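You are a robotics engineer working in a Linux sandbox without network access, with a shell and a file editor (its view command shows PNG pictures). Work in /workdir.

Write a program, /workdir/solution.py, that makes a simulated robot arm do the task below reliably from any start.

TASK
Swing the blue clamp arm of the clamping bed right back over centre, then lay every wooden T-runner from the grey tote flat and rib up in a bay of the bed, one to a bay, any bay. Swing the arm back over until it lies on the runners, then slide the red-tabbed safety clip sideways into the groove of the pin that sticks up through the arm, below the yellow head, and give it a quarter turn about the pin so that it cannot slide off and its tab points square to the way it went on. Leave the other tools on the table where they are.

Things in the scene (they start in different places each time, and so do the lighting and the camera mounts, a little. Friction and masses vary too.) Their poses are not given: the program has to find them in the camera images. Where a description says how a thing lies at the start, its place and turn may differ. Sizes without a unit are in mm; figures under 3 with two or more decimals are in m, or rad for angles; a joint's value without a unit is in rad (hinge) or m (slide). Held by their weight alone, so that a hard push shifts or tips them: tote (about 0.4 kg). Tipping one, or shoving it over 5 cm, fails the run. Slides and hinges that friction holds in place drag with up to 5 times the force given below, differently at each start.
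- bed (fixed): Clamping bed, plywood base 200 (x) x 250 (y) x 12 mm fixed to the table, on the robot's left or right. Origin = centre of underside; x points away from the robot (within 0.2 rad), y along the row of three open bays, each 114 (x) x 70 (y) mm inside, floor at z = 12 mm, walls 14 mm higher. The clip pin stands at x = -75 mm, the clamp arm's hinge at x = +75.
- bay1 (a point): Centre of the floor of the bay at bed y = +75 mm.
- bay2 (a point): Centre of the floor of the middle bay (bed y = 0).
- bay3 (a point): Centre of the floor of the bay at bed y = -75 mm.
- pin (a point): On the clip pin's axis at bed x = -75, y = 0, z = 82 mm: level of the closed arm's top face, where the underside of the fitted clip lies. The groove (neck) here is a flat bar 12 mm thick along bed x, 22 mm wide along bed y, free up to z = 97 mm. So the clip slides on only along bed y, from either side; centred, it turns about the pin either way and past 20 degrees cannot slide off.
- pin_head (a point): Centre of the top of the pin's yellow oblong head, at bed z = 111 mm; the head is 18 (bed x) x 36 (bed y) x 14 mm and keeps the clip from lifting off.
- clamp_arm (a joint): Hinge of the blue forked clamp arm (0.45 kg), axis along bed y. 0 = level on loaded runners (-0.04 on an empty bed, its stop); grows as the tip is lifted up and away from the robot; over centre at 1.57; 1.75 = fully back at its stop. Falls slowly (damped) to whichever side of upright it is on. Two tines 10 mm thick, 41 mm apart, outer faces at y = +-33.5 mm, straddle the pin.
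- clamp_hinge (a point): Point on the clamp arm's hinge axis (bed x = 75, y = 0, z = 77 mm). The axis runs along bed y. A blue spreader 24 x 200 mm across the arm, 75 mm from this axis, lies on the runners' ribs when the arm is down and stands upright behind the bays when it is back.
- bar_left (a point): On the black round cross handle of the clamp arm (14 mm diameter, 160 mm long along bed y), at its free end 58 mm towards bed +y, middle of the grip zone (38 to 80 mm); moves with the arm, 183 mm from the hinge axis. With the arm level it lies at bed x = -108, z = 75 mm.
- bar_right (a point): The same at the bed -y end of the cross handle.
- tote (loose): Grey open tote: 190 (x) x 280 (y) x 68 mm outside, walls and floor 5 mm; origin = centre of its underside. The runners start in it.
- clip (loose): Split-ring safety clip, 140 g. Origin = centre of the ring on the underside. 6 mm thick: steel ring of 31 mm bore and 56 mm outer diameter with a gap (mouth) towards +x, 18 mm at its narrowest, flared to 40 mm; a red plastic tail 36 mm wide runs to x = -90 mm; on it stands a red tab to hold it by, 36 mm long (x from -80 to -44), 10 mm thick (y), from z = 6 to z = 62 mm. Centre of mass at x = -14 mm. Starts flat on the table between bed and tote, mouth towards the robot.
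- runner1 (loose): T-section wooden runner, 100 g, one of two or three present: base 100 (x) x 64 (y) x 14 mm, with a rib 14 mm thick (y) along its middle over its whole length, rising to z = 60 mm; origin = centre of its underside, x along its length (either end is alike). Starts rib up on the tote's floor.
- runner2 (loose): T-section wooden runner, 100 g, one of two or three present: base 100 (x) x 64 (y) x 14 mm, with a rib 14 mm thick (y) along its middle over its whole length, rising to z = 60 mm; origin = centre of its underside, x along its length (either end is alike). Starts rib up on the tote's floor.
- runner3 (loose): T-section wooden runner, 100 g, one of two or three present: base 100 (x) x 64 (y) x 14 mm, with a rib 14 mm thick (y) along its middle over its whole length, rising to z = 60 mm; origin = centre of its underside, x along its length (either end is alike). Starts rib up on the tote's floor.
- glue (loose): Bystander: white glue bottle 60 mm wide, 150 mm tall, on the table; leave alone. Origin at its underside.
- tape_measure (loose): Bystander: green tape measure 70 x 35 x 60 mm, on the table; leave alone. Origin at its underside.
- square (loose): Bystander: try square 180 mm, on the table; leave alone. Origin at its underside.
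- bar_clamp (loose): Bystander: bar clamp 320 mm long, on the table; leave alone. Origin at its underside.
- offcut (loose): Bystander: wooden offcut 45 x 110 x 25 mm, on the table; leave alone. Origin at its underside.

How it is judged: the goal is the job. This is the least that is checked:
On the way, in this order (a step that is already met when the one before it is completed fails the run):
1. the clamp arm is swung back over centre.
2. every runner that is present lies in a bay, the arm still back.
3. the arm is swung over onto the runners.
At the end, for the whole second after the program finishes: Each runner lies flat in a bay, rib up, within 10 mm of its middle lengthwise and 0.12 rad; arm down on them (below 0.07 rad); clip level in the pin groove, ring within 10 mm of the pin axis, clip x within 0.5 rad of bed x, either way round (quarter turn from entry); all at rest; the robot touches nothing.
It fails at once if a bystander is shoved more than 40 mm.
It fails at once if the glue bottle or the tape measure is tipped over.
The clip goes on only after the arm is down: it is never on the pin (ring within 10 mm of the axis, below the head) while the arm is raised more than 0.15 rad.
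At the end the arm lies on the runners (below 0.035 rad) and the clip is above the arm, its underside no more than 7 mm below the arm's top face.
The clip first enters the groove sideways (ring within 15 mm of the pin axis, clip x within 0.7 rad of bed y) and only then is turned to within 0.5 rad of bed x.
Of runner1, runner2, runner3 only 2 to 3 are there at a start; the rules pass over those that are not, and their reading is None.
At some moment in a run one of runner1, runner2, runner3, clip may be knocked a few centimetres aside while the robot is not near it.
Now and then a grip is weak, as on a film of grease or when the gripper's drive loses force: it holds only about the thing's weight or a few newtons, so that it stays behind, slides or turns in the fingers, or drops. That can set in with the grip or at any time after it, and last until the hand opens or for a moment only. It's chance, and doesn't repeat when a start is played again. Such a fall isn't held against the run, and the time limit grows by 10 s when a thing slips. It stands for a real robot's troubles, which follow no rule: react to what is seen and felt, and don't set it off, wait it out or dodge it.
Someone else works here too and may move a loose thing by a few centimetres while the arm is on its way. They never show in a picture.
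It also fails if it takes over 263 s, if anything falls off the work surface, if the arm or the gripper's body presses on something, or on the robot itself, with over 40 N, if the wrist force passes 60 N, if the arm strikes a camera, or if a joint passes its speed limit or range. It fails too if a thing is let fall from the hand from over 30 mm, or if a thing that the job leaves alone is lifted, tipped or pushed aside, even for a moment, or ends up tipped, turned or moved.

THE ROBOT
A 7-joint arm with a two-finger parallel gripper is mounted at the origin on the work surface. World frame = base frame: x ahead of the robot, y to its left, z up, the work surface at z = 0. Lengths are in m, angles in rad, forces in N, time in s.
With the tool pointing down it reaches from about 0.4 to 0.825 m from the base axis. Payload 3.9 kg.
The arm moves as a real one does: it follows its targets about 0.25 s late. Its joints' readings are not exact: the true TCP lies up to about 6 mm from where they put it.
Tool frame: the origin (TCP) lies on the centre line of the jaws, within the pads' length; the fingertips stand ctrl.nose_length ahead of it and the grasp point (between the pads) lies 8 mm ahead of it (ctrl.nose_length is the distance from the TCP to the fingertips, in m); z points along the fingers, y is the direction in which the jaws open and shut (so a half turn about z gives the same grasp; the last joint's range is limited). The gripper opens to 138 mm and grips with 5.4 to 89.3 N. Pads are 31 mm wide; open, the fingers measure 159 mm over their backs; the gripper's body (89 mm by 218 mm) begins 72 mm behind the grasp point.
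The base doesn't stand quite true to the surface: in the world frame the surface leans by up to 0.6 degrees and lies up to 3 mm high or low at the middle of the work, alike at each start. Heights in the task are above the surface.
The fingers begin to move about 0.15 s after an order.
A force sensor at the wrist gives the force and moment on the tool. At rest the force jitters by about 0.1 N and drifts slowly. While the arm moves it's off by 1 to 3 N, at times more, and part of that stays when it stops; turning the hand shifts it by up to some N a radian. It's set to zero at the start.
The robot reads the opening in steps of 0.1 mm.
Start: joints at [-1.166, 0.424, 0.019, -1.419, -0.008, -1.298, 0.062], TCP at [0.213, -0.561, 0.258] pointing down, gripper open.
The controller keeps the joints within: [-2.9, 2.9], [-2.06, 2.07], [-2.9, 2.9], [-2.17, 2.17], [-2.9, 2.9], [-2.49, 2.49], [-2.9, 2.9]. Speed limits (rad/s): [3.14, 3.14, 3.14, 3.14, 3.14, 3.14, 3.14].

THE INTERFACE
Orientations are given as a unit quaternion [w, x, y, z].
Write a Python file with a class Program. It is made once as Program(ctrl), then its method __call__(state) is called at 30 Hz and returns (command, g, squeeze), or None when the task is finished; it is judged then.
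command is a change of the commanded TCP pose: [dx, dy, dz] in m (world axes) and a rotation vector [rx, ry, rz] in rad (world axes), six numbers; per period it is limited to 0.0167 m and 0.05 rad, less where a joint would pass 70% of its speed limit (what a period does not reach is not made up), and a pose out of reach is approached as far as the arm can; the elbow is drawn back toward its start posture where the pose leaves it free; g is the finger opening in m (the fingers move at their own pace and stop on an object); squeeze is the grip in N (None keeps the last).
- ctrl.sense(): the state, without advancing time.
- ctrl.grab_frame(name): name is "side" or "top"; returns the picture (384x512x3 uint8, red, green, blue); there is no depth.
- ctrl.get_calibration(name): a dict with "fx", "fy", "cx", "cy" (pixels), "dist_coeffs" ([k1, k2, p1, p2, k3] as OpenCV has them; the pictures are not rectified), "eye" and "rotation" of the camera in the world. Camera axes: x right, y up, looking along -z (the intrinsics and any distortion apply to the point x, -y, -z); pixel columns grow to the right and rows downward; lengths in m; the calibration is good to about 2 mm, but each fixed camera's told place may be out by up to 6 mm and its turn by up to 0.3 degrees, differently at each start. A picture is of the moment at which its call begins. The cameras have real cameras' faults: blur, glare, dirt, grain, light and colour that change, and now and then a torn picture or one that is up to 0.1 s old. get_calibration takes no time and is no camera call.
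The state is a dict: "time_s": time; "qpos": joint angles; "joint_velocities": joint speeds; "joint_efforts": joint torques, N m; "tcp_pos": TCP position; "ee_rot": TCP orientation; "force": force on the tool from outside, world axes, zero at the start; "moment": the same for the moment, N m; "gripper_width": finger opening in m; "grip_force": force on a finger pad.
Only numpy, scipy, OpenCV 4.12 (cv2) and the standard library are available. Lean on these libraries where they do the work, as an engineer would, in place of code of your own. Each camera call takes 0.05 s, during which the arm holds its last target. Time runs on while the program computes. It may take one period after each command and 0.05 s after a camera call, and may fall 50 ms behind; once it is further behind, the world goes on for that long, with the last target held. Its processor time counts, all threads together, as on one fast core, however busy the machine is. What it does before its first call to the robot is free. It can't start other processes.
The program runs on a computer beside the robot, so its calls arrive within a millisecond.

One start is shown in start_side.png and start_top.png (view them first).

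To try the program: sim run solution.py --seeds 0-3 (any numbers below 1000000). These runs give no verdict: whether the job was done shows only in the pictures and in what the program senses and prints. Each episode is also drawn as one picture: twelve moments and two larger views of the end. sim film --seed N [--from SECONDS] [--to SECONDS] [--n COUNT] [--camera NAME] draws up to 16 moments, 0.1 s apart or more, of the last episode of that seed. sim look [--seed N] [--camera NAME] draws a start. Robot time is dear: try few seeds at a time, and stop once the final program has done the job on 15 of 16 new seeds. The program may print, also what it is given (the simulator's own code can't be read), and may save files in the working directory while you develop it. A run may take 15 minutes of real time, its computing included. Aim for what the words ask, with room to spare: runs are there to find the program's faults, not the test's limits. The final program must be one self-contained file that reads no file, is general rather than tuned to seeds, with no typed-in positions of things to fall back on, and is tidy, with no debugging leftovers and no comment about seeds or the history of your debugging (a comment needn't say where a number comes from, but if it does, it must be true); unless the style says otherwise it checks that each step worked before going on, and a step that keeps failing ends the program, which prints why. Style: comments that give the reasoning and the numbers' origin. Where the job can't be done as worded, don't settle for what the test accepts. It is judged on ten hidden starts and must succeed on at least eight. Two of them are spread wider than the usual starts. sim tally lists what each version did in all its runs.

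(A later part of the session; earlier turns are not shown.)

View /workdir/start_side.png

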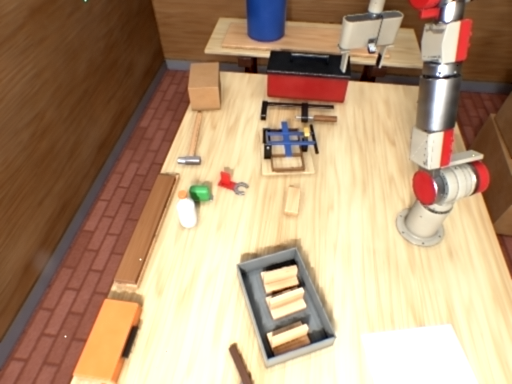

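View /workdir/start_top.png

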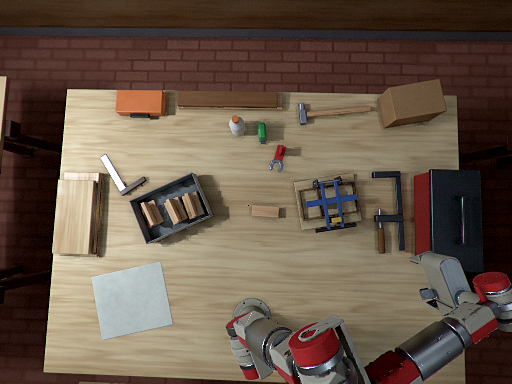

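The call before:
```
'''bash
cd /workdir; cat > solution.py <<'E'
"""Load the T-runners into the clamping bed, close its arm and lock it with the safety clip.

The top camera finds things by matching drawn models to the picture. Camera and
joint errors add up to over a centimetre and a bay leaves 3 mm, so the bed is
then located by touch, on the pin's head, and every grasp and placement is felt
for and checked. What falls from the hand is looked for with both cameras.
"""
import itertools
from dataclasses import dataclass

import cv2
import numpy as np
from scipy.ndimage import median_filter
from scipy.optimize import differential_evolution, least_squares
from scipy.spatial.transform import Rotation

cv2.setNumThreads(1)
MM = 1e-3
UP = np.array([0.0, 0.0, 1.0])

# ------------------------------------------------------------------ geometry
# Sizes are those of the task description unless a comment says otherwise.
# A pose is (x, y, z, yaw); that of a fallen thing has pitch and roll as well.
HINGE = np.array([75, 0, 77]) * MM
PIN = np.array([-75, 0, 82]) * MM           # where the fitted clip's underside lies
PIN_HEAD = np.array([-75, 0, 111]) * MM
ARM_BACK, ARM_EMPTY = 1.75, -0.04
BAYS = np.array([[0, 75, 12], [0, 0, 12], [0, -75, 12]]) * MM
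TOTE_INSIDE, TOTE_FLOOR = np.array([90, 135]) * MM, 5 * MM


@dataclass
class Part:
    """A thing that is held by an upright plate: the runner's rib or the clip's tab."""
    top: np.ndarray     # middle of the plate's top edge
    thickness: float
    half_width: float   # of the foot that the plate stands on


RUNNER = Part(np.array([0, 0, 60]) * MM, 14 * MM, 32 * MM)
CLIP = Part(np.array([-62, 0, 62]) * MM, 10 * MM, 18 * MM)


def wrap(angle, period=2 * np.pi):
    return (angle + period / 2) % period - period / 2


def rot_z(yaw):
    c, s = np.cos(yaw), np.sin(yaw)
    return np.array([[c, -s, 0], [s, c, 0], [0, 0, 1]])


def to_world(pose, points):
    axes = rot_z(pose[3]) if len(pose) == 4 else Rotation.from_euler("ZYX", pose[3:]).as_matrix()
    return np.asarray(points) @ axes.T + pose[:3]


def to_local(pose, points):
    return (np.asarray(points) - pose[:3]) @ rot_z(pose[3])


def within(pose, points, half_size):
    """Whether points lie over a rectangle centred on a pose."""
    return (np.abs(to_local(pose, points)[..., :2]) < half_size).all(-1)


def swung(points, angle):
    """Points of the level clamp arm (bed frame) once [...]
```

class Outline:
    """Points on a thing's edges, in it and round it, for scoring many six-number poses at once."""

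    def __init__(self, foot, plate, circles=()):
        self.boxes = [(b.min(0) + MM / 4, b.max(0) - MM / 4) for b in (foot, plate)]
        points, tangents = [], []
        for corners in (foot, plate):
            for a, b in itertools.combinations(corners, 2):
                if np.count_nonzero(a != b) == 1:
                    count = round(np.linalg.norm(b - a) / (18 * MM))
                    points += [a + (b - a) * (i + 0.5) / count for i in range(count)]
                    tangents += [(b - a) / np.linalg.norm(b - a)] * count
        for radius, count in circles:
            turns = np.linspace(0.9, 2 * np.pi - 0.9, count)
            points += [(radius * np.cos(a), radius * np.sin(a), foot[:, 2].max()) for a in turns]
            tangents += [(-np.sin(a), np.cos(a), 0) for a in turns]
        self.points, self.tangents = np.float32(points), np.float32(tangents)
        self.inside = np.float32(np.vstack([0.75 * b + 0.25 * b.mean(0) for b in (foot, plate)]))
        low, high = foot.min(0) - 14 * MM, foot.max(0) + 14 * MM
        frame = level_grid(np.linspace(low[0], high[0], 5), np.linspace(low[1], high[1], 3), foot[:, 2].max())
        self.around = np.float32(np.vstack([frame[0], frame[2], frame[1, ::4]]))

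    def support(self, camera, edges, colour, poses):
        """Mean edge strength along the visible edges, and how much more of the colour is inside than round it."""
        axes = Rotation.from_euler("ZYX", poses[:, 3:]).as_matrix()
        eye = np.float32(np.einsum("ni,nij->nj", camera.eye - poses[:, :3], axes))
        visible = np.ones((len(poses), len(self.points)), bool)
        for limits in np.float32(self.boxes):
            enter, leave = 0.0, 1.0
            for k in range(3):
                a, b = ((limit - self.points[:, k]) / eye[:, k, None] for limit in limits[:, k])
                enter, leave = np.maximum(enter, np.minimum(a, b)), np.minimum(leave, np.maximum(a, b))
            visible &= enter > leave
        # Over so small a thing the projection is linear enough.
        frame = np.float32(camera.project(poses[:, None, :3] + 0.03 * np.concatenate([0 * axes[:, :1], axes.mT], 1)))
        origin, slope = frame[:, :1], (frame[:, 1:] - frame[:, :1]) / 0.03
        pixels, along = origin + self.points @ slope, self.tangents @ slope
        # The directions' edge images are stacked one below the other for a single look-up.
        direction = np.rint(np.arctan2(along[..., 1], along[..., 0]) * (DIRECTIONS / np.pi)) % DIRECTIONS
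        pixels[..., 1] = np.clip(pixels[..., 1], 0, edges.shape[1] - 1) + direction * edges.shape[1]
        strength = cv2.remap(edges.reshape(-1, edges.shape[2]), pixels, None, cv2.INTER_LINEAR)
        weight = visible * np.hypot(along[..., 0], along[..., 1])
        inside, around = (cv2.remap(colour, origin + p @ slope, None, cv2.INTER_LINEAR).mean(1)
                          for p in (self.inside, self.around))
        return (strength * weight).sum(1) / weight.sum(1), np.maximum(inside - around, 0)


RUNNER_OUTLINE = Outline(RUNNER_BASE, RUNNER_RIB)
CLIP_OUTLINE = Outline(CLIP_TAIL, CLIP_TAB, [(28 * MM, 10), (15.5 * MM, 6)])


def find_bed(view):
    """The blue spreader and tines form a cross that nothing else on the table resembles."""
    cell, yaws = 4 * MM, np.arange(-0.48, 0.49, 0.06)
    xs, ys = workspace(cell)
    cross = [((-12, 12), (-100, 100), 2), ((-100, 70), (20, 34), 1), ((-100, 70), (-34, -20), 1)]
    cross += [(u, v, -1) for u in ((-50, -18), (18, 50)) for v in ((-100, -40), (40, 100))]
    score = scores(-view.plan(view.warmth, xs, ys, 0.08), cross, yaws, cell)
    return fit(view, bed_model, poses_at(score.argmax(), xs, ys, 0.0, yaws))


def arm_angle(views, bed):
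    """The angle at which the spreader and the tines cover the bluest pixels."""
    spreader = [(0, y, 77) for y in range(-90, 91, 15)]
    tines = [(x, y, 77) for x in range(-95, 0, 15) for y in (-27, 27)]
    angles = np.arange(ARM_EMPTY, ARM_BACK + 0.01, 0.02)
    points = to_world(bed, [swung(np.array(spreader + tines) * MM, a) for a in angles])
    return angles[np.argmin(sum(v.sample(v.warmth, points).mean(1) for v in views))]


def find_tote(view, bed):
    """The tote is darker and less yellow than the table along all four of its sides."""
    cell, yaws = 7 * MM, np.arange(0, np.pi, np.pi / 30)
    xs, ys = workspace(cell)
    plan = view.plan(view.yellowness + 0.08 * view.light, xs, ys, 0.06)
    sides = [[((-95, 95), (y + d - 10, y + d + 10), np.sign(y * d)) for d in (-12, 12)] for y in (-140, 140)]
    sides += [[((x + d - 10, x + d + 10), (-140, 140), np.sign(x * d)) for d in (-12, 12)] for x in (-95, 95)]
    steps = np.array([scores(plan, side, yaws, cell) for side in sides])
    score = steps.min(0) + 0.3 * steps.mean(0)
    score[:, within(bed, level_grid(xs, ys, 0.0), 0.2)] = -np.inf
    return fit(view, tote_model, poses_at(score.argmax(), xs, ys, 0.0, yaws))


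def find_runners(view, tote):
    """The runners that stand in the tote, the clearest first."""
    cell, yaws = 3 * MM, np.arange(0, np.pi, np.pi / 30)
    xs, ys = (np.arange(c - 0.18, c + 0.18, cell) for c in tote[:2])
    height = TOTE_FLOOR + 20 * MM
    grid = level_grid(xs, ys, height)
    eye = view.camera.eye
    opening = within(tote, eye + (grid - eye) * (eye[2] - 68 * MM) / (eye[2] - height), TOTE_INSIDE)
    # On a scale from the tote's grey (0) to the table's wood (1), a runner in shadow still makes about 0.7.
    plan = view.sample(view.yellowness + 0.02 * view.light, grid)
    grey, wood = np.percentile(plan[opening], 25), np.median(plan[~opening])
    plan = np.float32(opening * np.clip((plan - grey) / (0.7 * (wood - grey)), 0, 1))
    shape = [((-50, 50), (-32, 32), 1)]
    shape += [((-50, 50), v, -0.15) for v in ((-40, -33), (33, 40))]
    shape += [(u, (-32, 32), -0.15) for u in ((-60, -53), (53, 60))]
    edges = view.edges()
    free = within(tote, grid, TOTE_INSIDE - 22 * MM)
    found = []
    while len(found) < 3:
        score = (scores(plan, shape, yaws, cell) * free).ravel()
        # Flare can tint the tote's floor like wood, so edges decide among the well-coloured places.
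        best = np.argpartition(score, -3000)[-3000:]
        poses = poses_at(best, xs, ys, TOTE_FLOOR, yaws)
        sharpness = RUNNER_OUTLINE.support(view.camera, edges, view.hue, np.pad(poses, ((0, 0), (0, 2))))[0]
        merit = score[best] * sharpness
        print(round(float(merit.max()), 2), end=" ")  # DEV
        if merit.max() < 0.17:
            break
        found.append(poses[merit.argmax()])
        plan[within(found[-1], grid, np.array([52, 33]) * MM)] = 0
        free &= ~within(found[-1], grid, np.array([72, 54]) * MM)
    for i, pose in enumerate(found):
        others = tote_model(tote) + [part for p in found if p is not pose for part in runner_model(p, 5)]
        found[i] = fit(view, lambda p: others + runner_model(p), pose, runner_model(pose))
    return found


def find_clip(view, centre, radius):
    """A red strip with a cold steel ring at one end. The robot is red and steel too: hence the radius."""
    cell, yaws = 4 * MM, np.arange(-np.pi, np.pi, np.pi / 16)
    xs, ys = (np.arange(c - radius - 0.12, c + radius + 0.12, cell) for c in centre[:2])
    tail = [((-88, -30), (-16, 16), 1), ((-88, -30), (-42, -26), -0.5), ((-88, -30), (26, 42), -0.5)]
    ring = [((-20, 20), v, -0.4) for v in ((15, 27), (-27, -15))]
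    ring += [((-20, 20), v, 0.2) for v in ((34, 46), (-46, -34))] + [((-115, -100), (-16, 16), 0.2)]
    red = scores(view.plan(view.redness, xs, ys, 0.01), tail, yaws, cell)
    steel = scores(view.plan(view.warmth, xs, ys, 0.006), ring, yaws, cell)
    score = np.minimum(red, 3 * steel) + 0.3 * (red + steel)
    score[:, np.linalg.norm(level_grid(xs, ys, centre[2]) - centre[:3], axis=2) > radius] = -np.inf
    return fit(view, clip_model, poses_at(score.argmax(), xs, ys, 0.0, yaws))


def find_fallen(part, views, earlier, centre, floors, tried):
    """Where a thing lies that fell near a centre: edges and colour that are new to both cameras.

    earlier holds pairs of older views, the first taken with the robot out of the way; floors gives a
    possible resting height for each place; tried lists places where the hand has found nothing.
    """
    outline = CLIP_OUTLINE if part is CLIP else RUNNER_OUTLINE
    evidence = []
    for view, old, weight in zip(views, zip(*earlier), (0.6, 0.4)):
        # Seen in the pictures: a runner's hue is about 0.1 above the table's, in light or shade; the clip's far more.
        excess = view.hue_over(cv2.resize(median_filter(old[0].hue[4::8, 4::8], 11), view.hue.shape[::-1]))
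        colour = np.clip((excess - 0.3) / 0.15, 0, 1)
        if part is RUNNER:
            new = np.min([excess] + [np.abs(view.hue_over(v.hue)) for v in old], 0)
            colour = np.clip(new / 0.06, 0, 1) * (1 - colour)
        evidence.append((weight, view.camera, view.edges(old), np.float32(colour)))

    def score(poses):
        total = sum(weight * np.prod(outline.support(*seen, poses), 0) for weight, *seen in evidence)
        for place in tried:
            total *= np.linalg.norm(poses[:, :2] - place[:2], axis=1) > 12 * MM
        return total

    # Scatter level poses, then let the best few evolve and lean. Dropped from a moving hand, things landed
    # up to 0.13 m from where the grip was lost.
    rng, n = np.random.default_rng(0), 48000
    places = np.c_[centre[:2] + rng.uniform(-0.16, 0.16, (n, 2)), np.zeros(n)]
    poses = np.c_[places[:, :2], floors(places, rng), rng.uniform(-np.pi, np.pi, n), np.zeros((n, 2))]
    values = np.concatenate([score(some) for some in np.split(poses, 32)])
    span = np.array([0.015, 0.015, 0.015, 0.3, 0.4, 0.4])
    results = []
    for _ in range(5):
        start = poses[values.argmax()]

        def cost(p):
            return 0.12 * np.abs(p[4:]).sum(0) + 4 * np.abs(p[2] - start[2]) - score(p.T)

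        results.append(differential_evolution(
            cost, list(zip(start - span, start + span)), x0=start, popsize=12, maxiter=35, mutation=(0.3, 0.8),
            polish=False, vectorized=True, updating="deferred", rng=rng))
        values[np.linalg.norm(poses[:, :3] - start[:3], axis=1) < 12 * MM] = 0
    return min(results, key=lambda r: r.fun).x


# ------------------------------------------------------------------ motion
RATE = 30
LAG = 0.27              # s by which the arm trails its target (measured)
FINGER = 10.5 * MM      # thickness of a finger: (159 - 138) / 2
LIGHT, FIRM = 5.4, 60.0


def ease(share):
    return (1 - np.cos(np.pi * np.clip(share, 0, 1))) / 2


class Failed(Exception):
    """A step did not work; the message says how."""


class Hand:
    """Moves, as generators that yield one command a period.

    The tool points down throughout. Positions are those of the fingertips, as the joints read them.
    """

    def __init__(self, ctrl):
        self.nose_length = ctrl.nose_length
        self.state = ctrl.sense()
        self.opening, self.squeeze = self.width, LIGHT
        self.holding = False        # while set, jaws that shut end the step
        self.weak = False           # the pads have lost their force since the grip began
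        self.turn_back = 0.0        # so near to where the grip began, a weak grip ends the step too
        self.gripped_at = self.tip
        self.load = np.zeros(6)     # force and moment of the last contact
        self.adopt()

    @property
    def tip(self):
        return self.state["tcp_pos"] - self.nose_length * UP

    @property
    def width(self):
        return self.state["gripper_width"]

    def adopt(self):
        """The commanded pose cannot be read; at rest in free space it is the measured one."""
        x_axis = Rotation.from_quat(self.state["ee_rot"], scalar_first=True).apply([1, 0, 0])
        bearing = np.arctan2(self.tip[1], self.tip[0])
        self.target = self.tip
        self.yaw = bearing + wrap(np.arctan2(x_axis[1], x_axis[0]) - bearing)

    def step(self, position=None, yaw=None):
        """One period towards a target, within the controller's limits so that none of it is lost."""
        move = np.zeros(3) if position is None else position - self.target
        move *= min(1, 0.016 / max(np.linalg.norm(move), 1e-9))
        turn = 0.0 if yaw is None else np.clip(yaw - self.yaw, -0.048, 0.048)
        self.target, self.yaw = self.target + move, self.yaw + turn
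        yield np.r_[move, 0, 0, turn]
        if self.holding:
            if self.width < 4 * MM:
                self.holding = False
                raise Failed("it slipped out of the fingers")
            self.weak |= self.state["grip_force"] < 0.25 * self.squeeze
            if self.weak and np.linalg.norm((self.tip - self.gripped_at)[:2]) < self.turn_back:
                raise Failed("the grip went weak")

    def wait(self, seconds):
        for _ in range(round(seconds * RATE)):
            yield from self.step()

    def wrench(self, periods):
        """Force and moment, averaged over a few periods."""
        readings = []
        for _ in range(periods):
            yield from self.step()
            readings.append(np.r_[self.state["force"], self.state["moment"]])
        return np.mean(readings, 0)

    def relax(self):
        """Put the target where the arm is: held off its target it winds up, and jumps when it is freed."""
        here = self.tip
        while np.linalg.norm(here - self.target) > 1e-6:
            yield from self.step(here)

    def follow(self, path, seconds, limit):
        """Run along path(time) -> (position, yaw); give up when the force grows past a limit."""
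        limit = max(limit, np.linalg.norm(self.state["force"]) + 8)
        for time in np.linspace(0, seconds, max(2, round(seconds * RATE)) + 1)[1:]:
            yield from self.step(*path(time))
            if np.linalg.norm(self.state["force"]) > limit:
                yield from self.relax()
                raise Failed("the hand ran into something")

    def move(self, *stops, limit=15.0):
        """Straight legs through (position, yaw) stops; each starts as the last fades, which rounds the corners."""
        points = np.array([np.r_[self.target, self.yaw]] + [np.r_[p, yaw] for p, yaw in stops])
        legs = np.diff(points, axis=0)
        lengths, turns = np.linalg.norm(legs[:, :3], axis=1), np.abs(legs[:, 3])
        # Peaks of 0.35 m/s and 1.3 rad/s; the roots keep short legs to 0.8 m/s^2 and 5 rad/s^2.
        spans = np.max([lengths / 0.22, turns / 0.85, 2.5 * np.sqrt(lengths), np.sqrt(turns)], 0) + 1e-3
        ends = np.cumsum(spans - np.r_[0, 0.2 * np.minimum(spans[:-1], spans[1:])])

        def path(time):
            point = points[0] + ease(1 + (time - ends) / spans) @ legs
            return point[:3], point[3]

        yield from self.follow(path, ends[-1], limit)

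    def shift(self, offset, limit=15.0):
        yield from self.move((self.target + offset, self.yaw), limit=limit)

    def rise(self, z):
        if z > self.target[2]:
            yield from self.shift((z - self.target[2]) * UP, limit=25.0)

    def back_off(self):
        """Leave a surface: joint friction was seen to keep the arm pressed on it with the target 4 mm away."""
        height = self.tip[2]
        yield from self.rise(height + 10 * MM)
        for _ in range(RATE):
            if self.tip[2] > height + 4 * MM:
                return
            yield from self.step()

    def settle(self, tolerance=1.5 * MM):
        """Wait for the arm to arrive: joint friction leaves it a few millimetres off for about a second."""
        calm = 0
        for _ in range(round(1.5 * RATE)):
            yield from self.step()
            calm = calm + 1 if np.linalg.norm(self.tip - self.target) < tolerance else 0
            if calm == 4:
                return

    def probe(self, goal, speed=0.014, threshold=3.0):
        """Creep to a goal; return where something was met, or None.

        The arm is stiff and stops LAG late, so the force overshoots: to about 10 N at 14 mm/s, 20 N at 25 mm/s.
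        """
        rest = yield from self.wrench(4)
        start, shift = self.target, goal - self.target
        direction = shift / max(np.linalg.norm(shift), 1e-9)
        periods = max(1, np.linalg.norm(shift) / speed * RATE)
        for i in range(1, int(periods + (LAG + 0.1) * RATE)):
            yield from self.step(start + shift * min(1, i / periods))
            if (rest[:3] - self.state["force"]) @ direction > threshold:
                met = self.tip
                yield from self.step(self.target + direction * ((met - self.target) @ direction))
                self.load = (yield from self.wrench(5)) - rest
                return met
        return None

    def lower(self, z, **how):
        """Probe straight down; return the height of the contact, or None."""
        met = yield from self.probe(np.r_[self.target[:2], min(z, self.target[2])], **how)
        return None if met is None else met[2]

    def close(self, squeeze, thickness):
        """Shut the jaws on something of a known thickness, at 80 mm/s: left to themselves they do 270."""
        self.squeeze, self.opening = squeeze, self.width
        for _ in range(3 * RATE):
            before = self.width
            self.opening = max(0.0, self.opening - 0.08 / RATE)
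            yield from self.step()
            if abs(self.width - before) < 0.15 * MM and (self.state["grip_force"] > 0.7 * squeeze or not self.opening):
                break
        self.opening = 0.0
        yield from self.wait(0.3)
        if abs(self.width - thickness) > 2.5 * MM:
            raise Failed(f"the jaws shut to {self.width / MM:.1f} mm, not {thickness / MM:.0f}")

    def grip(self, squeeze, thickness, turn_back=0.0):
        yield from self.close(squeeze, thickness)
        self.holding, self.weak, self.turn_back, self.gripped_at = True, False, turn_back, self.tip

    def open(self, width):
        self.holding, self.opening = False, width
        for _ in range(RATE):
            yield from self.step()
            if abs(self.width - width) < 2 * MM:
                return


# ------------------------------------------------------------------ the job
TRAVEL_Z = 0.2          # fingertips clear the glue bottle, the gripper's body the raised clamp arm
OVER_ARM_Z = 0.29       # fingertips clear the raised arm's handle, 264 mm up
CARRY_Z = 125 * MM      # a carried thing's underside clears the pin's head
GATE = 0.23             # half the spreader (100 mm) and half the gripper's body (109 mm), with room
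DEPTH = 28 * MM         # how far the fingertips go down a rib or tab: past the grasp point by 17 mm


def reach_margin(points):
    radii = np.hypot(*np.asarray(points)[:, :2].T)
    return min(radii.min() - 0.4, 0.825 - radii.max())


def handle(side, angle):
    """Where, in the bed frame, the fingertips go to hold one end of the cross handle."""
    return swung(np.array([-108, side * 62, 75]) * MM, angle) - 14 * MM * UP


class Program:
    def __init__(self, ctrl):
        self.ctrl = ctrl
        # Blur in pixels, judged from the pictures.
        self.cameras = {"top": Camera(ctrl.get_calibration("top"), 0.6),
                        "side": Camera(ctrl.get_calibration("side"), 1.2)}
        self.hand = Hand(ctrl)
        self.home = self.hand.target, self.hand.yaw
        self.raised = False     # the clamp arm is back, or may be
        self.arm_known = True
        self.loaded = set()     # bays in which a runner has been felt
        self.in_tote = 0        # runners in the tote at the last look
        self.origin = None      # (underside, yaw) of the carried thing where it last stood level
        self.hang = 0.0         # from the fingertips down to the carried thing's underside
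        self.lost = None        # where the hand was when something fell from it
        self.tried = []         # where that thing has since been felt for in vain
        self.wary = False       # something has fallen, so things may lie higher than they seem
        self.job = self.run()

    def __call__(self, state):
        self.hand.state = state
        try:
            return next(self.job), self.hand.opening, self.hand.squeeze
        except StopIteration:
            return None
        except Failed as reason:
            self.note(f"STOPPED: {reason}")
            return None

    def note(self, text):
        print(f"{self.hand.state['time_s']:6.1f} s  {text}")

    def run(self):
        yield from self.survey()
        yield from self.attempt("locate the pin", self.feel_pin)
        for _ in range(2):
            yield from self.attempt("swing the arm back", self.swing_back)
            for bay in sorted(self.loaded):
                yield from self.attempt("check a bay", lambda: self.check_bay(bay))
            while (yield from self.attempt("load a runner", self.load_runner, tries=6)):
                pass
            if (yield from self.attempt("swing the arm down", self.swing_down)):
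                break
        else:
            raise Failed("the arm does not come down level on the runners")
        yield from self.attempt("fit the clip", self.fit_clip, tries=6)
        self.note("done")

    def attempt(self, what, action, tries=4):
        for _ in range(tries):
            try:
                return (yield from action())
            except Failed as reason:
                self.note(f"trying to {what}: {reason}")
                yield from self.recover()
        raise Failed(f"could not {what} in {tries} tries")

    def recover(self):
        """Empty the hand without letting anything fall, and lift it clear."""
        hand = self.hand
        hand.turn_back = 0.0
        if hand.holding and self.hang:
            try:
                yield from self.put_back()
            except Failed as reason:
                self.note(f"putting it back: {reason}")
        if self.hang:
            # Lost this near to where it stood, it has stayed behind or dropped back upright.
            away = hand.tip - self.origin[0] - self.hang * UP
            if np.linalg.norm(away[:2]) > 25 * MM or away[2] > 70 * MM:
                self.lose(hand.tip)
            self.hang = 0.0
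        if hand.width > 4 * MM:
            yield from hand.relax()
            yield from hand.open(max(hand.opening, hand.width + 16 * MM * (not hand.opening)))
        yield from hand.rise(TRAVEL_Z if self.arm_known else OVER_ARM_Z)

    def lose(self, place):
        self.lost, self.tried, self.wary = place, [], True

    # -------------------------------------------------------------- seeing
    def look(self, name="top"):
        """The median of three frames is rid of a torn one and has less grain."""
        return View(self.cameras[name], np.median([self.ctrl.grab_frame(name) for _ in range(3)], axis=0))

    def look_both(self):
        return self.look("top"), self.look("side")

    def survey(self):
        hand = self.hand
        self.first_views = self.later_views = top, side = self.look_both()
        self.seen_bed = find_bed(top)
        self.bed = self.seen_bed.copy()
        self.side = max((-1, 1), key=lambda s: reach_margin(to_world(self.bed, [handle(s, 0), handle(s, ARM_BACK)])))
        hand.opening = 0.0
        yield from hand.move(*self.route(to_world(self.bed, PIN * [1, 1, 0]) + TRAVEL_Z * UP, self.bed[3], TRAVEL_Z))
        # The arm comes to rest while the other things are looked for.
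        self.tote = find_tote(top, self.seen_bed)
        self.clip = find_clip(top, (self.seen_bed + self.tote) / 2, 0.3)
        # Make the side camera agree with the top one about where the bed is.
        side.camera.eye += (self.seen_bed - fit(side, bed_model, fit(side, bed_model, self.seen_bed)))[:3]
        yield from hand.wait(0.8)
        hand.adopt()

    def corrected(self, point):
        """A point seen by the cameras, put right by the error that touch showed at the bed."""
        return point + (self.bed - self.seen_bed)[:3]

    def look_for_fallen(self, part, views):
        def floors(places, rng):
            on_bed = (12, 26) if part is RUNNER else (12, 26, 72, 82)
            heights = TOTE_FLOOR * within(self.tote, places, TOTE_INSIDE)
            return np.where(within(self.seen_bed, places, (0.11, 0.135)), rng.choice(on_bed, len(places)) * MM, heights)

        centre = self.lost - (self.bed - self.seen_bed)[:3]
        if part is CLIP:
            centre = centre + CLIP.top[0] * np.cos(self.clip[3] - self.origin[1]) * -rot_z(self.hand_yaw_at_loss)[:, 0] * 0
        pose = find_fallen(part, views, (self.first_views, self.later_views), centre, floors, self.tried)
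        self.note(f"it seems to lie at {pose.round(3)}")
        return pose

    # -------------------------------------------------------------- getting about
    def route(self, position, yaw, height):
        """Stops for going up, across and down.

        The raised clamp arm stands just behind the bays, so the hand enters and leaves the bed along the row
        of bays and square to it, through a gate at which its body is clear of the spreader's end.
        """
        hand = self.hand
        height = max(height, position[2])
        stops = [(np.r_[hand.target[:2], max(height, hand.target[2])], hand.yaw)]
        ends = to_local(self.bed, [hand.target, position])[:, 1]
        if self.raised and np.abs(ends).min() < GATE - 20 * MM < np.abs(ends).max():
            gate = to_world(self.bed, [-15 * MM, np.sign(ends[np.abs(ends).argmax()]) * GATE, 0])
            stops.append((np.r_[gate[:2], height], self.bed[3]))
        stops.append((np.r_[position[:2], height], yaw))
        # A leg that would cut inside the arm's reach bends round the base.
        for i, ((a, yaw_a), (b, yaw_b)) in enumerate(itertools.pairwise(stops)):
            line = np.linspace(a, b, 21)
            radii = np.hypot(line[:, 0], line[:, 1])
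            k = radii.argmin()
            if radii[k] < 0.37 and 2 < k < 18:
                stops.insert(i + 1, (line[k] * [0.42 / radii[k], 0.42 / radii[k], 1], yaw_a + (yaw_b - yaw_a) * k / 20))
                break
        return stops + [(position, yaw)]

    def travel(self, position, yaw, height=TRAVEL_Z):
        hand = self.hand
        yield from hand.move(*self.route(position, yaw, height))
        yield from hand.settle()
        if np.linalg.norm(hand.tip - hand.target) > 4 * MM:
            # The controller has dropped part of a command, at the edge of its reach.
            hand.adopt()
            yield from hand.move((position, yaw))
            yield from hand.settle()

    def carry(self, underside, yaw):
        yield from self.travel(underside + self.hang * UP, yaw, self.bed[2] + CARRY_Z + self.hang)

    def stand_over_bed(self):
        """From here the robot hides neither the tote nor the clip from the top camera."""
        place = to_world(self.bed, [-30 * MM, 0, 0])
        yield from self.travel(np.r_[place[:2], max(TRAVEL_Z, self.hand.target[2])], self.bed[3])

    def park(self):
        """In its start pose the robot hides nothing from either camera."""
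        yield from self.travel(*self.home, max(TRAVEL_Z, self.hand.target[2]))

    def touch(self, top, yaw, above, below, height=TRAVEL_Z):
        """Bring the shut fingertips down on a point; return the height at which they meet something, or None."""
        hand = self.hand
        yield from hand.rise(min(top[2] + above, height))
        hand.opening = 0.0
        yield from self.travel(top + above * UP, yaw, height)
        met = yield from hand.lower(top[2] - below)
        if met is not None:
            yield from hand.back_off()
        return met

    # -------------------------------------------------------------- the bed and its arm
    @property
    def across(self):
        """Tool yaw with the jaws along bed x; of the two, the one nearer the middle of the wrist's range."""
        return self.bed[3] + np.sign(self.bed[1]) * np.pi / 2

    def feel_pin(self):
        """Correct the bed's height, y and x in turn on the pin's head."""
        hand = self.hand
        top = yield from self.touch(to_world(self.bed, PIN_HEAD), self.bed[3], 17 * MM, 17 * MM)
        if top is None:
            raise Failed("its head is not under the fingers")
        self.bed[2] = top - PIN_HEAD[2]
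        for yaw, size in ((self.bed[3], 36 * MM), (self.across, 18 * MM)):
            head = to_world(self.bed, PIN_HEAD)
            yield from hand.rise(head[2] + 10 * MM)
            hand.opening = size + 48 * MM
            yield from hand.move((hand.target, yaw))
            yield from hand.settle(2.5 * MM)
            if (yield from hand.lower(head[2] - 10 * MM, speed=0.02, threshold=5)) is not None:
                raise Failed("a finger came down on its head")
            # The arm yields sideways, so jaws that shut on the fixed head draw it to the middle.
            jaw = rot_z(yaw)[:, 1]
            yield from hand.close(10.0, size)
            for _ in range(12):
                yield from hand.step(hand.target + 0.3 * jaw * ((hand.tip - hand.target) @ jaw))
            self.bed[:3] += jaw * ((hand.tip - head) @ jaw)
            yield from hand.open(size + 30 * MM)
        self.note(f"bed at {self.bed.round(3)}, {((self.bed - self.seen_bed)[:3] / MM).round(1)} mm from where it was seen")

    def watch_arm(self):
        """After a slip the arm sinks slowly to one side or the other: see which."""
        yield from self.park()
        for _ in range(20):
            angle = arm_angle(self.look_both(), self.seen_bed)
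            if not 0.15 < angle < 1.66:
                self.raised, self.arm_known = angle > 1, True
                return
            yield from self.hand.wait(0.7)
        raise Failed(f"the clamp arm stays at {angle:.2f} rad")

    def swing(self, start, end):
        """Take the handle and lead it round. The tool stays upright; the round bar turns between the pads."""
        hand = self.hand
        grip = to_world(self.bed, handle(self.side, start))
        hand.opening = 50 * MM
        height = OVER_ARM_Z if self.raised else TRAVEL_Z if hand.target[2] > 0.15 else 135 * MM
        yield from self.travel(grip + 32 * MM * UP, self.across, self.bed[2] + height)
        if (yield from hand.lower(grip[2], speed=0.025, threshold=5)) is not None:
            raise Failed("a finger came down on the handle")
        self.raised, self.arm_known = True, False
        yield from hand.grip(25.0, 14 * MM)
        seconds = abs(end - start) / 0.35

        def path(time):
            return to_world(self.bed, handle(self.side, start + ease(time / seconds) * (end - start))), None

        yield from hand.follow(path, seconds + LAG, limit=35.0)
        yield from hand.relax()

    def swing_back(self):
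        hand = self.hand
        if not self.arm_known:
            yield from self.watch_arm()
        if not self.raised:
            # Let go just short of the stop, well past centre.
            yield from self.swing(0.0 if self.loaded else ARM_EMPTY, ARM_BACK - 0.025)
            if hand.weak:
                raise Failed("the grip went weak, so the arm may not have followed")
            yield from hand.open(50 * MM)
            yield from hand.rise(self.bed[2] + OVER_ARM_Z)
            self.arm_known = True
        self.note("arm back")

    def swing_down(self):
        """Lay the arm on the runners; return whether it lies level."""
        hand = self.hand
        if not self.arm_known:
            yield from self.watch_arm()
        height = TRAVEL_Z
        if self.raised:
            # A runner that rides on a bay's wall would stop the arm at up to 0.2 rad: feel for it from there.
            yield from self.swing(ARM_BACK, 0.22)
            yield from hand.probe(to_world(self.bed, handle(self.side, -0.07)), speed=0.02, threshold=5)
            if hand.weak:
                raise Failed("the grip went weak, so the arm may not have followed")
            yield from hand.relax()
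            yield from hand.open(50 * MM)
            self.raised, self.arm_known, height = False, True, hand.tip[2] + 38 * MM
        top = to_world(self.bed, handle(self.side, 0.0)) + 21 * MM * UP
        met = yield from self.touch(top, self.across, min(height - top[2], 50 * MM), 10 * MM, height)
        if met is None:
            self.arm_known = False
            raise Failed("the handle is not under the fingers")
        angle = (met - top[2]) / 0.183
        self.note(f"arm down, at {angle:.3f} rad")
        return angle < 0.035

    # -------------------------------------------------------------- picking up and putting back
    def finger_places(self, part, pose):
        """How far to either side of the plate the fingers go down: midway to a tote wall, if one is close."""
        places = []
        for side in (-1, 1):
            room = np.arange(part.half_width - 6 * MM, part.half_width + 23 * MM, MM)
            pads = to_world(pose[:4], [[(part.top[0] + x, side * r, 0) for x in (-0.016, 0.016)] for r in room])
            wall = (within(self.tote, pads, TOTE_INSIDE + 5 * MM) & ~within(self.tote, pads, TOTE_INSIDE)).any(1)
            places.append(side * (part.thickness / 2 + max(room[wall].min(initial=room[-1]), part.half_width)) / 2)
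        return places

    def pick(self, part, pose, turn_back):
        """Feel for the top of the rib or tab, which proves it is still there and gives its height; then grip it."""
        hand = self.hand
        top = self.corrected(to_world(pose, part.top))
        yaw = self.bed[3] + wrap(pose[3] - self.bed[3], np.pi)
        # The table's lean and the joints' errors moved tops by up to 6 mm from the height felt at the bed.
        above, below = (50 * MM, 22 * MM) if self.wary else (18 * MM, 13 * MM)
        height = yield from self.touch(top, yaw, above, below)
        if height is None:
            self.tried.append(pose)
            raise Failed("it is not where it was seen")
        right, left = self.finger_places(part, pose)
        hand.opening = left - right - FINGER
        yield from hand.shift((left + right) / 2 * rot_z(pose[3])[:, 1])
        yield from hand.settle(2 * MM)
        if self.lost is None:
            # Should it fall, these pictures show the bed as it was before.
            self.later_views = self.look_both()
        if (yield from hand.lower(height - DEPTH, speed=0.025, threshold=5)) is not None:
            self.tried.append(pose)
            raise Failed("a finger came down on something")
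        yield from hand.grip(FIRM, part.thickness, turn_back)
        self.hang = part.top[2] - (height - hand.tip[2])
        if self.lost is None:
            self.origin = hand.tip - self.hang * UP, yaw
        self.lost = None

    def put_back(self):
        """Stand the carried thing where it last stood level, and let go."""
        hand = self.hand
        underside, yaw = self.origin
        level = underside[2] + self.hang
        if np.linalg.norm((hand.tip - underside)[:2]) > 15 * MM:
            # Turned in the fingers, the clip's ring can hang 50 mm lower.
            yield from self.carry(underside + 55 * MM * UP, yaw)
        else:
            yield from hand.move((np.r_[underside[:2], max(hand.tip[2], level)], yaw))
        met = yield from hand.lower(level - 3 * MM, speed=0.025)
        if met is not None and met > level + 4 * MM:
            # In a light grip the floor presses it level again.
            hand.squeeze = LIGHT
            yield from hand.wait(0.3)
            yield from hand.lower(level, threshold=6)
        yield from hand.relax()
        yield from hand.open(hand.width + 20 * MM)
        self.hang = 0.0
        yield from hand.rise(TRAVEL_Z)

    # -------------------------------------------------------------- runners
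    def load_runner(self):
        """Bring one more runner into a bay; return False when there is none left."""
        if self.lost is not None and (yield from self.retrieve_runner()):
            return True
        if len(self.loaded) == len(BAYS):
            return False
        yield from self.stand_over_bed()
        view = self.look()
        self.tote = fit(view, tote_model, self.tote)
        runners = find_runners(view, self.tote)
        if len(runners) + len(self.loaded) < 2:
            raise Failed("fewer than two runners are to be seen")
        if not runners:
            return False
        self.in_tote = len(runners)
        # The clearest one, unless the hand has just failed there.
        runner = min(runners, key=lambda r: sum(np.linalg.norm(r[:2] - p[:2]) < 12 * MM for p in self.tried))
        yield from self.pick(RUNNER, runner, turn_back=50 * MM)
        yield from self.seat_runner()
        return True

    def retrieve_runner(self):
        """Deal with a fallen runner; return True if it is now in a bay, False if it is in the tote."""
        yield from self.park()
        views = self.look_both()
        self.tote = fit(views[0], tote_model, self.tote)
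        if len(find_runners(views[0], self.tote)) >= self.in_tote > 0:
            self.lost = None
            return False
        pose = self.look_for_fallen(RUNNER, views)
        for bay in set(range(len(BAYS))) - self.loaded:
            off = to_local(self.seen_bed, pose[:3]) - BAYS[bay]
            if np.linalg.norm(off[:2]) < 18 * MM and (yield from self.runner_seated(bay, 40 * MM)):
                self.loaded.add(bay)
                self.lost = None
                return True
        yield from self.pick(RUNNER, pose, turn_back=0.0)
        if abs(pose[4]) > 0.08:
            # The jaws set a sideways lean right, but not a lengthwise one.
            yield from self.put_back()
            return False
        yield from self.seat_runner()
        return True

    def seat_runner(self):
        hand = self.hand
        # The bay furthest from the tote first: no runner is carried over another.
        bay = max(set(range(len(BAYS))) - self.loaded, key=lambda b: BAYS[b, 1] * np.sign(self.bed[1]))
        floor = to_world(self.bed, BAYS[bay])
        seat = floor[2] + self.hang
        # A runner moved just before the grasp sits off centre in the hand and can meet the pin or a hinge
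        # bracket, so the whole way down is guarded.
        yield from self.carry(to_world(self.bed, BAYS[bay] * [1, 1, 0] + [-3 * MM, 0, CARRY_Z]), self.bed[3])
        hand.turn_back = 0.0
        met = yield from hand.probe(floor + (self.hang + 22 * MM) * UP, speed=0.035, threshold=4)
        height = None if met is None else met[2]
        for _ in range(7):
            if height is None or height < seat + 9 * MM:
                height = yield from hand.lower(seat - 6 * MM)
                # The walls are 14 mm high. No contact at all means that it slid up in a weak grip.
                if height is None or height < seat + 9 * MM:
                    break
            # The moment tells which end or side it rests on: step away from there.
            contact = np.cross(UP, hand.load[3:]) / max(hand.load[2], 1.0) @ rot_z(self.bed[3])
            self.note(f"the runner rests {(height - seat) / MM:.0f} mm high, at {(contact[:2] / MM).round()} mm")
            yield from hand.back_off()
            yield from hand.shift(-rot_z(self.bed[3]) @ (np.clip(contact / [0.05, 0.032, 1], -1, 1) * [8 * MM, 2 * MM, 0]))
            yield from hand.settle(MM)
            height = None
        else:
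            raise Failed("it does not go into the bay")
        yield from hand.relax()
        yield from hand.open(36 * MM)
        self.hang = 0.0
        self.loaded.add(bay)
        self.tried = []
        yield from self.check_bay(bay, near=True)

    def runner_seated(self, bay, above, height=TRAVEL_Z):
        """A runner that lies flat has its rib's top 60 mm over the floor; on a wall it is 7 mm higher or more."""
        top = to_world(self.bed, BAYS[bay] + RUNNER.top)
        met = yield from self.touch(top, self.bed[3], above, 6 * MM, height)
        seated = met is not None and abs(met - top[2]) < 4.5 * MM
        self.note(f"bay {bay + 1}: " + ("nothing felt" if met is None else f"rib {(met - top[2]) / MM:+.1f} mm"))
        return seated

    def check_bay(self, bay, near=False):
        self.loaded.discard(bay)
        if self.lost is None:
            self.lost = to_world(self.bed, BAYS[bay])
        above = max(self.hand.tip[2] + DEPTH - self.bed[2] - 72 * MM, 0) + 12 * MM if near else 30 * MM
        if (yield from self.runner_seated(bay, above, self.bed[2] + 72 * MM + above if near else TRAVEL_Z)):
            self.loaded.add(bay)
            self.lost = None
        else:
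            self.lose(self.lost)

    # -------------------------------------------------------------- the clip
    def fit_clip(self):
        hand = self.hand
        if self.lost is None:
            yield from self.stand_over_bed()
            self.clip = pose = find_clip(self.look(), self.clip, 0.1)
        else:
            yield from self.park()
            pose = self.look_for_fallen(CLIP, self.look_both())
        off = to_local(self.seen_bed, pose[:3]) - PIN
        on_pin = np.linalg.norm(off[:2]) < 15 * MM and abs(off[2]) < 15 * MM
        fallen = self.lost is not None
        yield from self.pick(CLIP, pose, turn_back=0.0 if fallen else np.inf)
        if fallen and not on_pin:
            # It may lean in the fingers: stand it on the table and take it afresh.
            yield from self.put_back()
            return (yield from self.fit_clip())
        # The tab's bearing from the ring, less the tool's yaw: 0 or pi.
        flip = np.pi * (np.cos(pose[3] - hand.yaw) > 0)
        if on_pin:
            lever = -CLIP.top[0]
        else:
            pin = to_world(self.bed, PIN)
            side = max((-1, 1), key=lambda s: reach_margin([pin + s * 0.104 * rot_z(self.bed[3])[:, 1]]))
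            lever = yield from self.slide_clip(self.bed[3] + wrap(side * np.pi / 2 - flip), flip)
        yield from self.turn_clip(lever, flip)
        yield from self.park()
        self.check_clip(flip)

    def tab_place(self, yaw, flip, radius, z):
        """The fingertips' place, at a radius from the pin, with the clip pointing at it."""
        return np.r_[to_world(self.bed, PIN)[:2] + radius * rot_z(yaw + flip)[:2, 0], z]

    def slide_clip(self, yaw, flip):
        """Slide the clip sideways onto the pin's neck; return the distance from the grip to the ring's centre."""
        hand = self.hand
        lever, level = -CLIP.top[0], self.bed[2] + PIN[2] + self.hang
        # With the ring 42 mm from the pin, the tips of its mouth are over the near tine and 11 mm short of the head.
        start = lever + 42 * MM
        yield from self.carry(self.tab_place(yaw, flip, start, self.bed[2] + CARRY_Z), yaw)
        height = yield from hand.lower(level + 12 * MM, speed=0.025)
        if height is None:
            height = yield from hand.lower(level - 5 * MM, speed=0.01, threshold=2)
        if height is None or height > level + 5 * MM:
            raise Failed("it does not come down level on the arm: it sits askew in the fingers")
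        hand.turn_back = 0.0
        self.note(f"clip on the tine {(height - level) / MM:+.1f} mm")
        # The 6 mm clip has 15 mm of groove: 4 mm up is about the middle.
        z = height + 4 * MM
        yield from hand.back_off()
        for radius, goal in ((start, lever - 16 * MM), (lever - 10 * MM, lever - 26 * MM)):
            yield from hand.move((self.tab_place(yaw, flip, radius, z), yaw))
            yield from hand.settle(MM)
            met = yield from hand.probe(self.tab_place(yaw, flip, goal, z), speed=0.012)
            if met is not None:
                # The 31 mm bore meets the corners of the 12 x 22 mm neck 3.3 mm past centre.
                felt = np.linalg.norm((met - to_world(self.bed, PIN))[:2]) + 3.3 * MM
                self.note(f"ring against the neck, {felt / MM:.1f} mm from the grip")
                if felt < lever + 15 * MM:
                    return felt
                break
            # Nothing was felt, so the tab slid in a weak grip. The ring lies over both tines: grip afresh.
            yield from hand.lower(height - MM, speed=0.008, threshold=2)
            yield from hand.open(26 * MM)
            yield from hand.grip(FIRM, CLIP.thickness)
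            yield from hand.back_off()
        yield from hand.move((self.tab_place(yaw, flip, start + 15 * MM, z), yaw), limit=25.0)
        raise Failed("the ring did not seat on the pin's neck")

    def turn_clip(self, lever, flip):
        """Turn the clip about the pin until the tool, and so the tab, is in line with bed x; set it down."""
        hand = self.hand
        start, z = hand.yaw, self.bed[2] + PIN[2] + self.hang + 4 * MM
        # From here on the clip stays on the pin whatever happens.
        self.hang = 0.0
        self.lose(to_world(self.bed, PIN))

        def path(time):
            yaw = start + ease(time / 4) * (self.bed[3] - start)
            return self.tab_place(yaw, flip, lever, z), yaw

        yield from hand.move(path(0))
        yield from hand.settle(MM)
        yield from hand.follow(path, 4.0, limit=25.0)
        yield from hand.settle(MM)
        yield from hand.lower(z - 8 * MM, speed=0.008, threshold=2)
        yield from hand.relax()
        yield from hand.open(44 * MM)

    def check_clip(self, flip):
        """The red tail must show in the top picture where a locked clip has it."""
        view = self.look()
        locked = np.r_[to_world(self.seen_bed, PIN), self.seen_bed[3] + flip + np.pi]
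        tail = to_world(locked, level_grid(np.linspace(-84, -36, 9) * MM, np.linspace(-12, 12, 5) * MM, 6 * MM))
        table = np.median(view.plan(view.hue, *workspace(0.02), 0.0))
        share = np.mean(view.sample(view.hue, tail) > table + 0.15)
        self.note(f"{share:.0%} of the locked clip's tail shows red")
        if share < 0.7:
            raise Failed("it is not seen locked on the pin")
E
python3 - <<'E'
s=open('/workdir/solution.py').read()
def rep(a,b):
    global s
    assert s.count(a)==1,(a,s.count(a)); s=s.replace(a,b)
rep('''        if part is CLIP:
            centre = centre + CLIP.top[0] * np.cos(self.clip[3] - self.origin[1]) * -rot_z(self.hand_yaw_at_loss)[:, 0] * 0
''','')
rep('''        self.loaded.add(bay)
        self.tried = []
        yield from self.check_bay(bay, near=True)
''','''        yield from self.check_bay(bay, hand.tip[2] + DEPTH + 12 * MM)
''')
a=s.index('    def runner_seated('); b=s.index('    # -------------------------------------------------------------- the clip')
s=s[:a]+'''    def check_bay(self, bay, height=TRAVEL_Z):
        """Feel the rib, coming in at a height: its top is 60 mm over the floor, 7 mm more with one edge on a wall."""
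        top = to_world(self.bed, BAYS[bay] + RUNNER.top)
        self.loaded.discard(bay)
        self.lost = top
        met = yield from self.touch(top, self.bed[3], min(height - top[2], 40 * MM), 6 * MM, height)
        self.note(f"bay {bay + 1}: " + ("nothing felt" if met is None else f"rib {(met - top[2]) / MM:+.1f} mm"))
        if met is not None and abs(met - top[2]) < 4.5 * MM:
            self.loaded.add(bay)
            self.lost, self.tried = None, []

'''+s[b:]
rep('''            off = to_local(self.seen_bed, pose[:3]) - BAYS[bay]
            if np.linalg.norm(off[:2]) < 18 * MM and (yield from self.runner_seated(bay, 40 * MM)):
                self.loaded.add(bay)
                self.lost = None
                return True
''','''            if np.linalg.norm((to_local(self.seen_bed, pose[:3]) - BAYS[bay])[:2]) < 18 * MM:
                yield from self.check_bay(bay)
                if bay in self.loaded:
                    return True
''')
rep('''            for bay in sorted(self.loaded):
                yield from self.attempt("check a bay", lambda: self.check_bay(bay))
''','''            # Runners are there already only if the arm would not come down on them: find the one at fault.
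            for bay in sorted(self.loaded):
                if self.lost is None:
                    yield from self.stand_over_bed()
                    yield from self.check_bay(bay)
''')
rep("        self.wary = False       # something has fallen, so things may lie higher than they seem\n","")
rep("self.lost, self.tried, self.wary = place, [], True","self.lost, self.tried = place, []")
rep("above, below = (50 * MM, 22 * MM) if self.wary else (18 * MM, 13 * MM)","# A fallen thing's height is less sure than that.\n        above, below = (18 * MM, 13 * MM) if self.lost is None else (40 * MM, 22 * MM)")
rep('''        if len(find_runners(views[0], self.tote)) >= self.in_tote > 0:
            self.lost = None
            return False
        pose = self.look_for_fallen(RUNNER, views)
''','''        if len(find_runners(views[0], self.tote)) >= self.in_tote:
            self.lost = None
            return False
        pose = self.look_for_fallen(RUNNER, views)
''')
open('/workdir/solution.py','w').write(s)
E
cd dev; cat > dbg.py <<'E'


import pickle, os, traceback
_P = Program
_VI = View.__init__
def _vi(s, c, p): _VI(s, c, p); s.rgb = p.astype(np.uint8)
View.__init__ = _vi
class Program(_P):
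    def __init__(s, c):
        s.L = []; s.V = []; s.N = []
        super().__init__(c)
        e = c.get_calibration('top')['eye']; s.tag = '%d_%d' % (e[0]*1e5, -e[1]*1e5)
        print('tag', s.tag)
    def look(s, name='top'):
        v = super().look(name); s.V.append((s.hand.state['time_s'], name, v.rgb)); return v
    def __call__(s, st):
        try: r = super().__call__(st)
        except Exception: traceback.print_exc(file=__import__('sys').stdout); r = None
        s.L.append((st, s.hand.target.copy(), s.hand.yaw, s.hand.opening, s.hand.squeeze))
        if r is None or st['time_s']>258 and len(s.L)%60==0:
            s.look('top'); s.look('side')
            pickle.dump(dict(L=s.L, V=s.V, cal={n: s.ctrl.get_calibration(n) for n in ('top','side')}, bed=s.bed, seen=s.seen_bed, tote=s.tote), open('/workdir/data/r_%s.pkl' % s.tag, 'wb'))
        return r
E
echo 'cd /workdir/dev; cat ../solution.py dbg.py > run.py' > mk.sh
cat > tv.py <<'E'
from u import *
import sys,time
sys.path.insert(0,'/workdir')
from solution import *
_VI = View.__init__
def _vi(s, c, p): _VI(s, c, p); s.rgb = p.astype(np.uint8)
View.__init__ = _vi
def draw(view,models,k=4,roi=(80,130,440,270)):
    im=cv2.resize(view.rgb.astype(np.uint8),None,fx=k,fy=k,interpolation=cv2.INTER_CUBIC)
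    for m in models:
        for c,p in m:
            o=((view.camera.project(p)+.5)*k-.5).round().astype(np.int32)
            cv2.polylines(im,[cv2.convexHull(o)],True,(0,255,0),1)
    return im[roi[1]*k:roi[3]*k,roi[0]*k:roi[2]*k]
if __name__=='__main__':
  for d in load():
    v=View(Camera(d['top']['cal'],.6),np.median(d['top']['im'][:3],0)); s=View(Camera(d['side']['cal'],1.2),np.median(d['side']['im'][:3],0))
    t=[time.process_time()]
    bed=find_bed(v); t.append(time.process_time()); tote=find_tote(v,bed); t.append(time.process_time()); rs=find_runners(v,tote); t.append(time.process_time()); print('|',end='');clip=find_clip(v,(bed+tote)/2,.3); t.append(time.process_time())
    print(bed.round(3),clip.round(3),np.diff(t).round(2),arm_angle((v,s),bed))
E
sed -i 's/Camera(d\[.cal.\]\[.top.\]),im,.6/Camera(d["cal"]["top"],.6),im/' t3.py
export OMP_NUM_THREADS=1; python3 tv.py; python3 t3.py
```

```text
0.72 0.61 0.02 |[ 0.534  0.181  0.    -0.196] [ 0.484 -0.073  0.    -2.999] [0.57 1.32 1.88 1.88] -0.02
0.65 0.65 0.05 |[ 0.544 -0.25   0.     0.179] [ 0.576 -0.038  0.    -2.739] [0.54 1.02 1.33 0.66] 0.0
0.63 0.62 0.44 |[ 0.523 -0.25   0.     0.029] [ 0.588  0.027  0.    -2.899] [0.35 0.91 0.83 0.65] -0.04
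0.61 0.57 0.54 |[ 0.477  0.351  0.    -0.165] [ 0.508  0.102  0.    -3.06 ] [0.37 0.81 1.26 0.6 ] -0.04
0.67 0.66 0.64 |[ 0.52   0.335  0.    -0.17 ] [ 0.634 -0.028  0.    -3.178] [0.29 1.14 2.41 0.99] 0.019999999999999997
0.58 0.57 0.06 |[ 0.516 -0.184  0.    -0.089] [ 0.55   0.054  0.    -3.085] [0.45 1.6  1.76 0.66] -0.04
0.55 0.46 0.08 |[ 0.452  0.319  0.    -0.048] [ 0.474  0.079  0.    -3.116] [0.36 0.83 0.84 0.86] -0.04
0.72 0.65 0.65 |[0.53  0.343 0.    0.115] [ 0.512 -0.012  0.    -2.815] [0.4  1.28 1.87 1.92] 0.060000000000000005
0.61 0.57 0.13 |[ 0.507 -0.343  0.    -0.11 ] [ 0.638 -0.104  0.    -3.08 ] [0.47 0.82 0.79 0.67] -0.04
0.48 0.45 0.45 |[ 0.441 -0.326  0.     0.106] [ 0.487  0.083  0.    -3.099] [0.4  0.97 1.45 0.77] -0.04
0.71 0.63 0.6 |[ 0.527  0.258  0.    -0.141] [ 0.581 -0.087  0.    -3.188] [0.48 0.84 1.6  0.94] -0.04
0.59 0.56 0.12 |[ 0.517  0.319  0.    -0.188] [0.483 0.019 0.    2.902] [0.44 1.09 1.63 0.75] 0.0
../data/r_39848_4533.pkl
0.61 0.57 0.54 0 [-0. -0.  0. -0.] [[0.501, -0.107, 0.195], [0.518, -0.192, 0.284], [0.535, -0.273, 0.197]]
0.6 0.59 0.56 35 [0.3 0.  0.  1.1] [[0.5, -0.107, 0.191], [0.518, -0.191, 0.299], [0.535, -0.274, 0.2]]
0.62 0.56 0.56 49 [0.1 0.  0.  1.9] [[0.501, -0.111, 0.18], [0.535, -0.274, 0.205], [0.518, -0.191, 0.287]]
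0.58 0.57 0.08 68 [ 0.1  0.   0.  -0.8] [[0.518, -0.191, 0.287], [0.535, -0.273, 0.197]]
0.58 0.08 88 [0.4 0.  0.  0.9] [[0.518, -0.191, 0.283]]
0.08 123 [ 0.4 -0.1  0.   0.8] []
../data/r_40066_1666.pkl
0.65 0.65 0.05 0 [0. 0. 0. 0.] [[0.605, 0.189, 2.526], [0.531, 0.142, 2.553]]
0.66 0.65 0.05 33 [0. 0. 0. 0.] [[0.605, 0.189, 2.522], [0.531, 0.142, 2.551]]
0.64 0.05 53 [0. 0. 0. 0.] [[0.53, 0.142, 2.561]]
0.04 86 [0. 0. 0. 0.] []
0.04 96 [-0. -0.  0. -0.] []
0.04 105 [0. 0. 0. 0.] []
0.04 115 [0. 0. 0. 0.] []
../data/r_40125_3749.pkl
0.72 0.61 0.02 0 [-0. -0.  0. -0.] [[0.57, -0.219, 0.064], [0.57, -0.36, 1.651]]
0.66 0.62 0.03 33 [0. 0. 0. 0.] [[0.57, -0.219, 0.059], [0.57, -0.36, 1.654]]
0.59 0.02 52 [-0.3 -0.2  0.  -2.3] [[0.529, -0.352, 1.71]]
0.6 0.02 67 [-0.1 -0.1  0.  -1.1] [[0.53, -0.351, 1.712]]
0.02 101 [-0.9 -0.2  0.  -6.2] []
0.02 111 [-0.8 -0.3  0.  -5.7] []
0.01 121 [-0.9 -0.3  0.  -6. ] []
0.01 130 [-0.9 -0.1  0.  -4.7] []
../data/r_42730_4912.pkl
0.63 0.62 0.44 0 [0. 0. 0. 0.] [[0.435, 0.128, 0.254], [0.433, 0.222, 0.242], [0.414, 0.306, 0.188]]
0.62 0.58 0.46 32 [-1.5  1.9  0.   5.7] [[0.435, 0.129, 0.257], [0.433, 0.223, 0.237], [0.413, 0.307, 0.195]]
0.64 0.5 0.1 51 [-1.6  2.2  0.   7. ] [[0.435, 0.129, 0.263], [0.413, 0.308, 0.191]]
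0.46 0.1 69 [-1.5  2.1  0.   5.6] [[0.413, 0.308, 0.18]]
0.48 0.1 80 [-2.6  3.1  0.  -2. ] [[0.413, 0.31, 0.168]]
0.48 0.1 90 [-2.5  3.1  0.  -2.8] [[0.413, 0.31, 0.165]]
0.49 0.09 101 [-2.8  3.5  0.  -4.1] [[0.412, 0.31, 0.168]]
```

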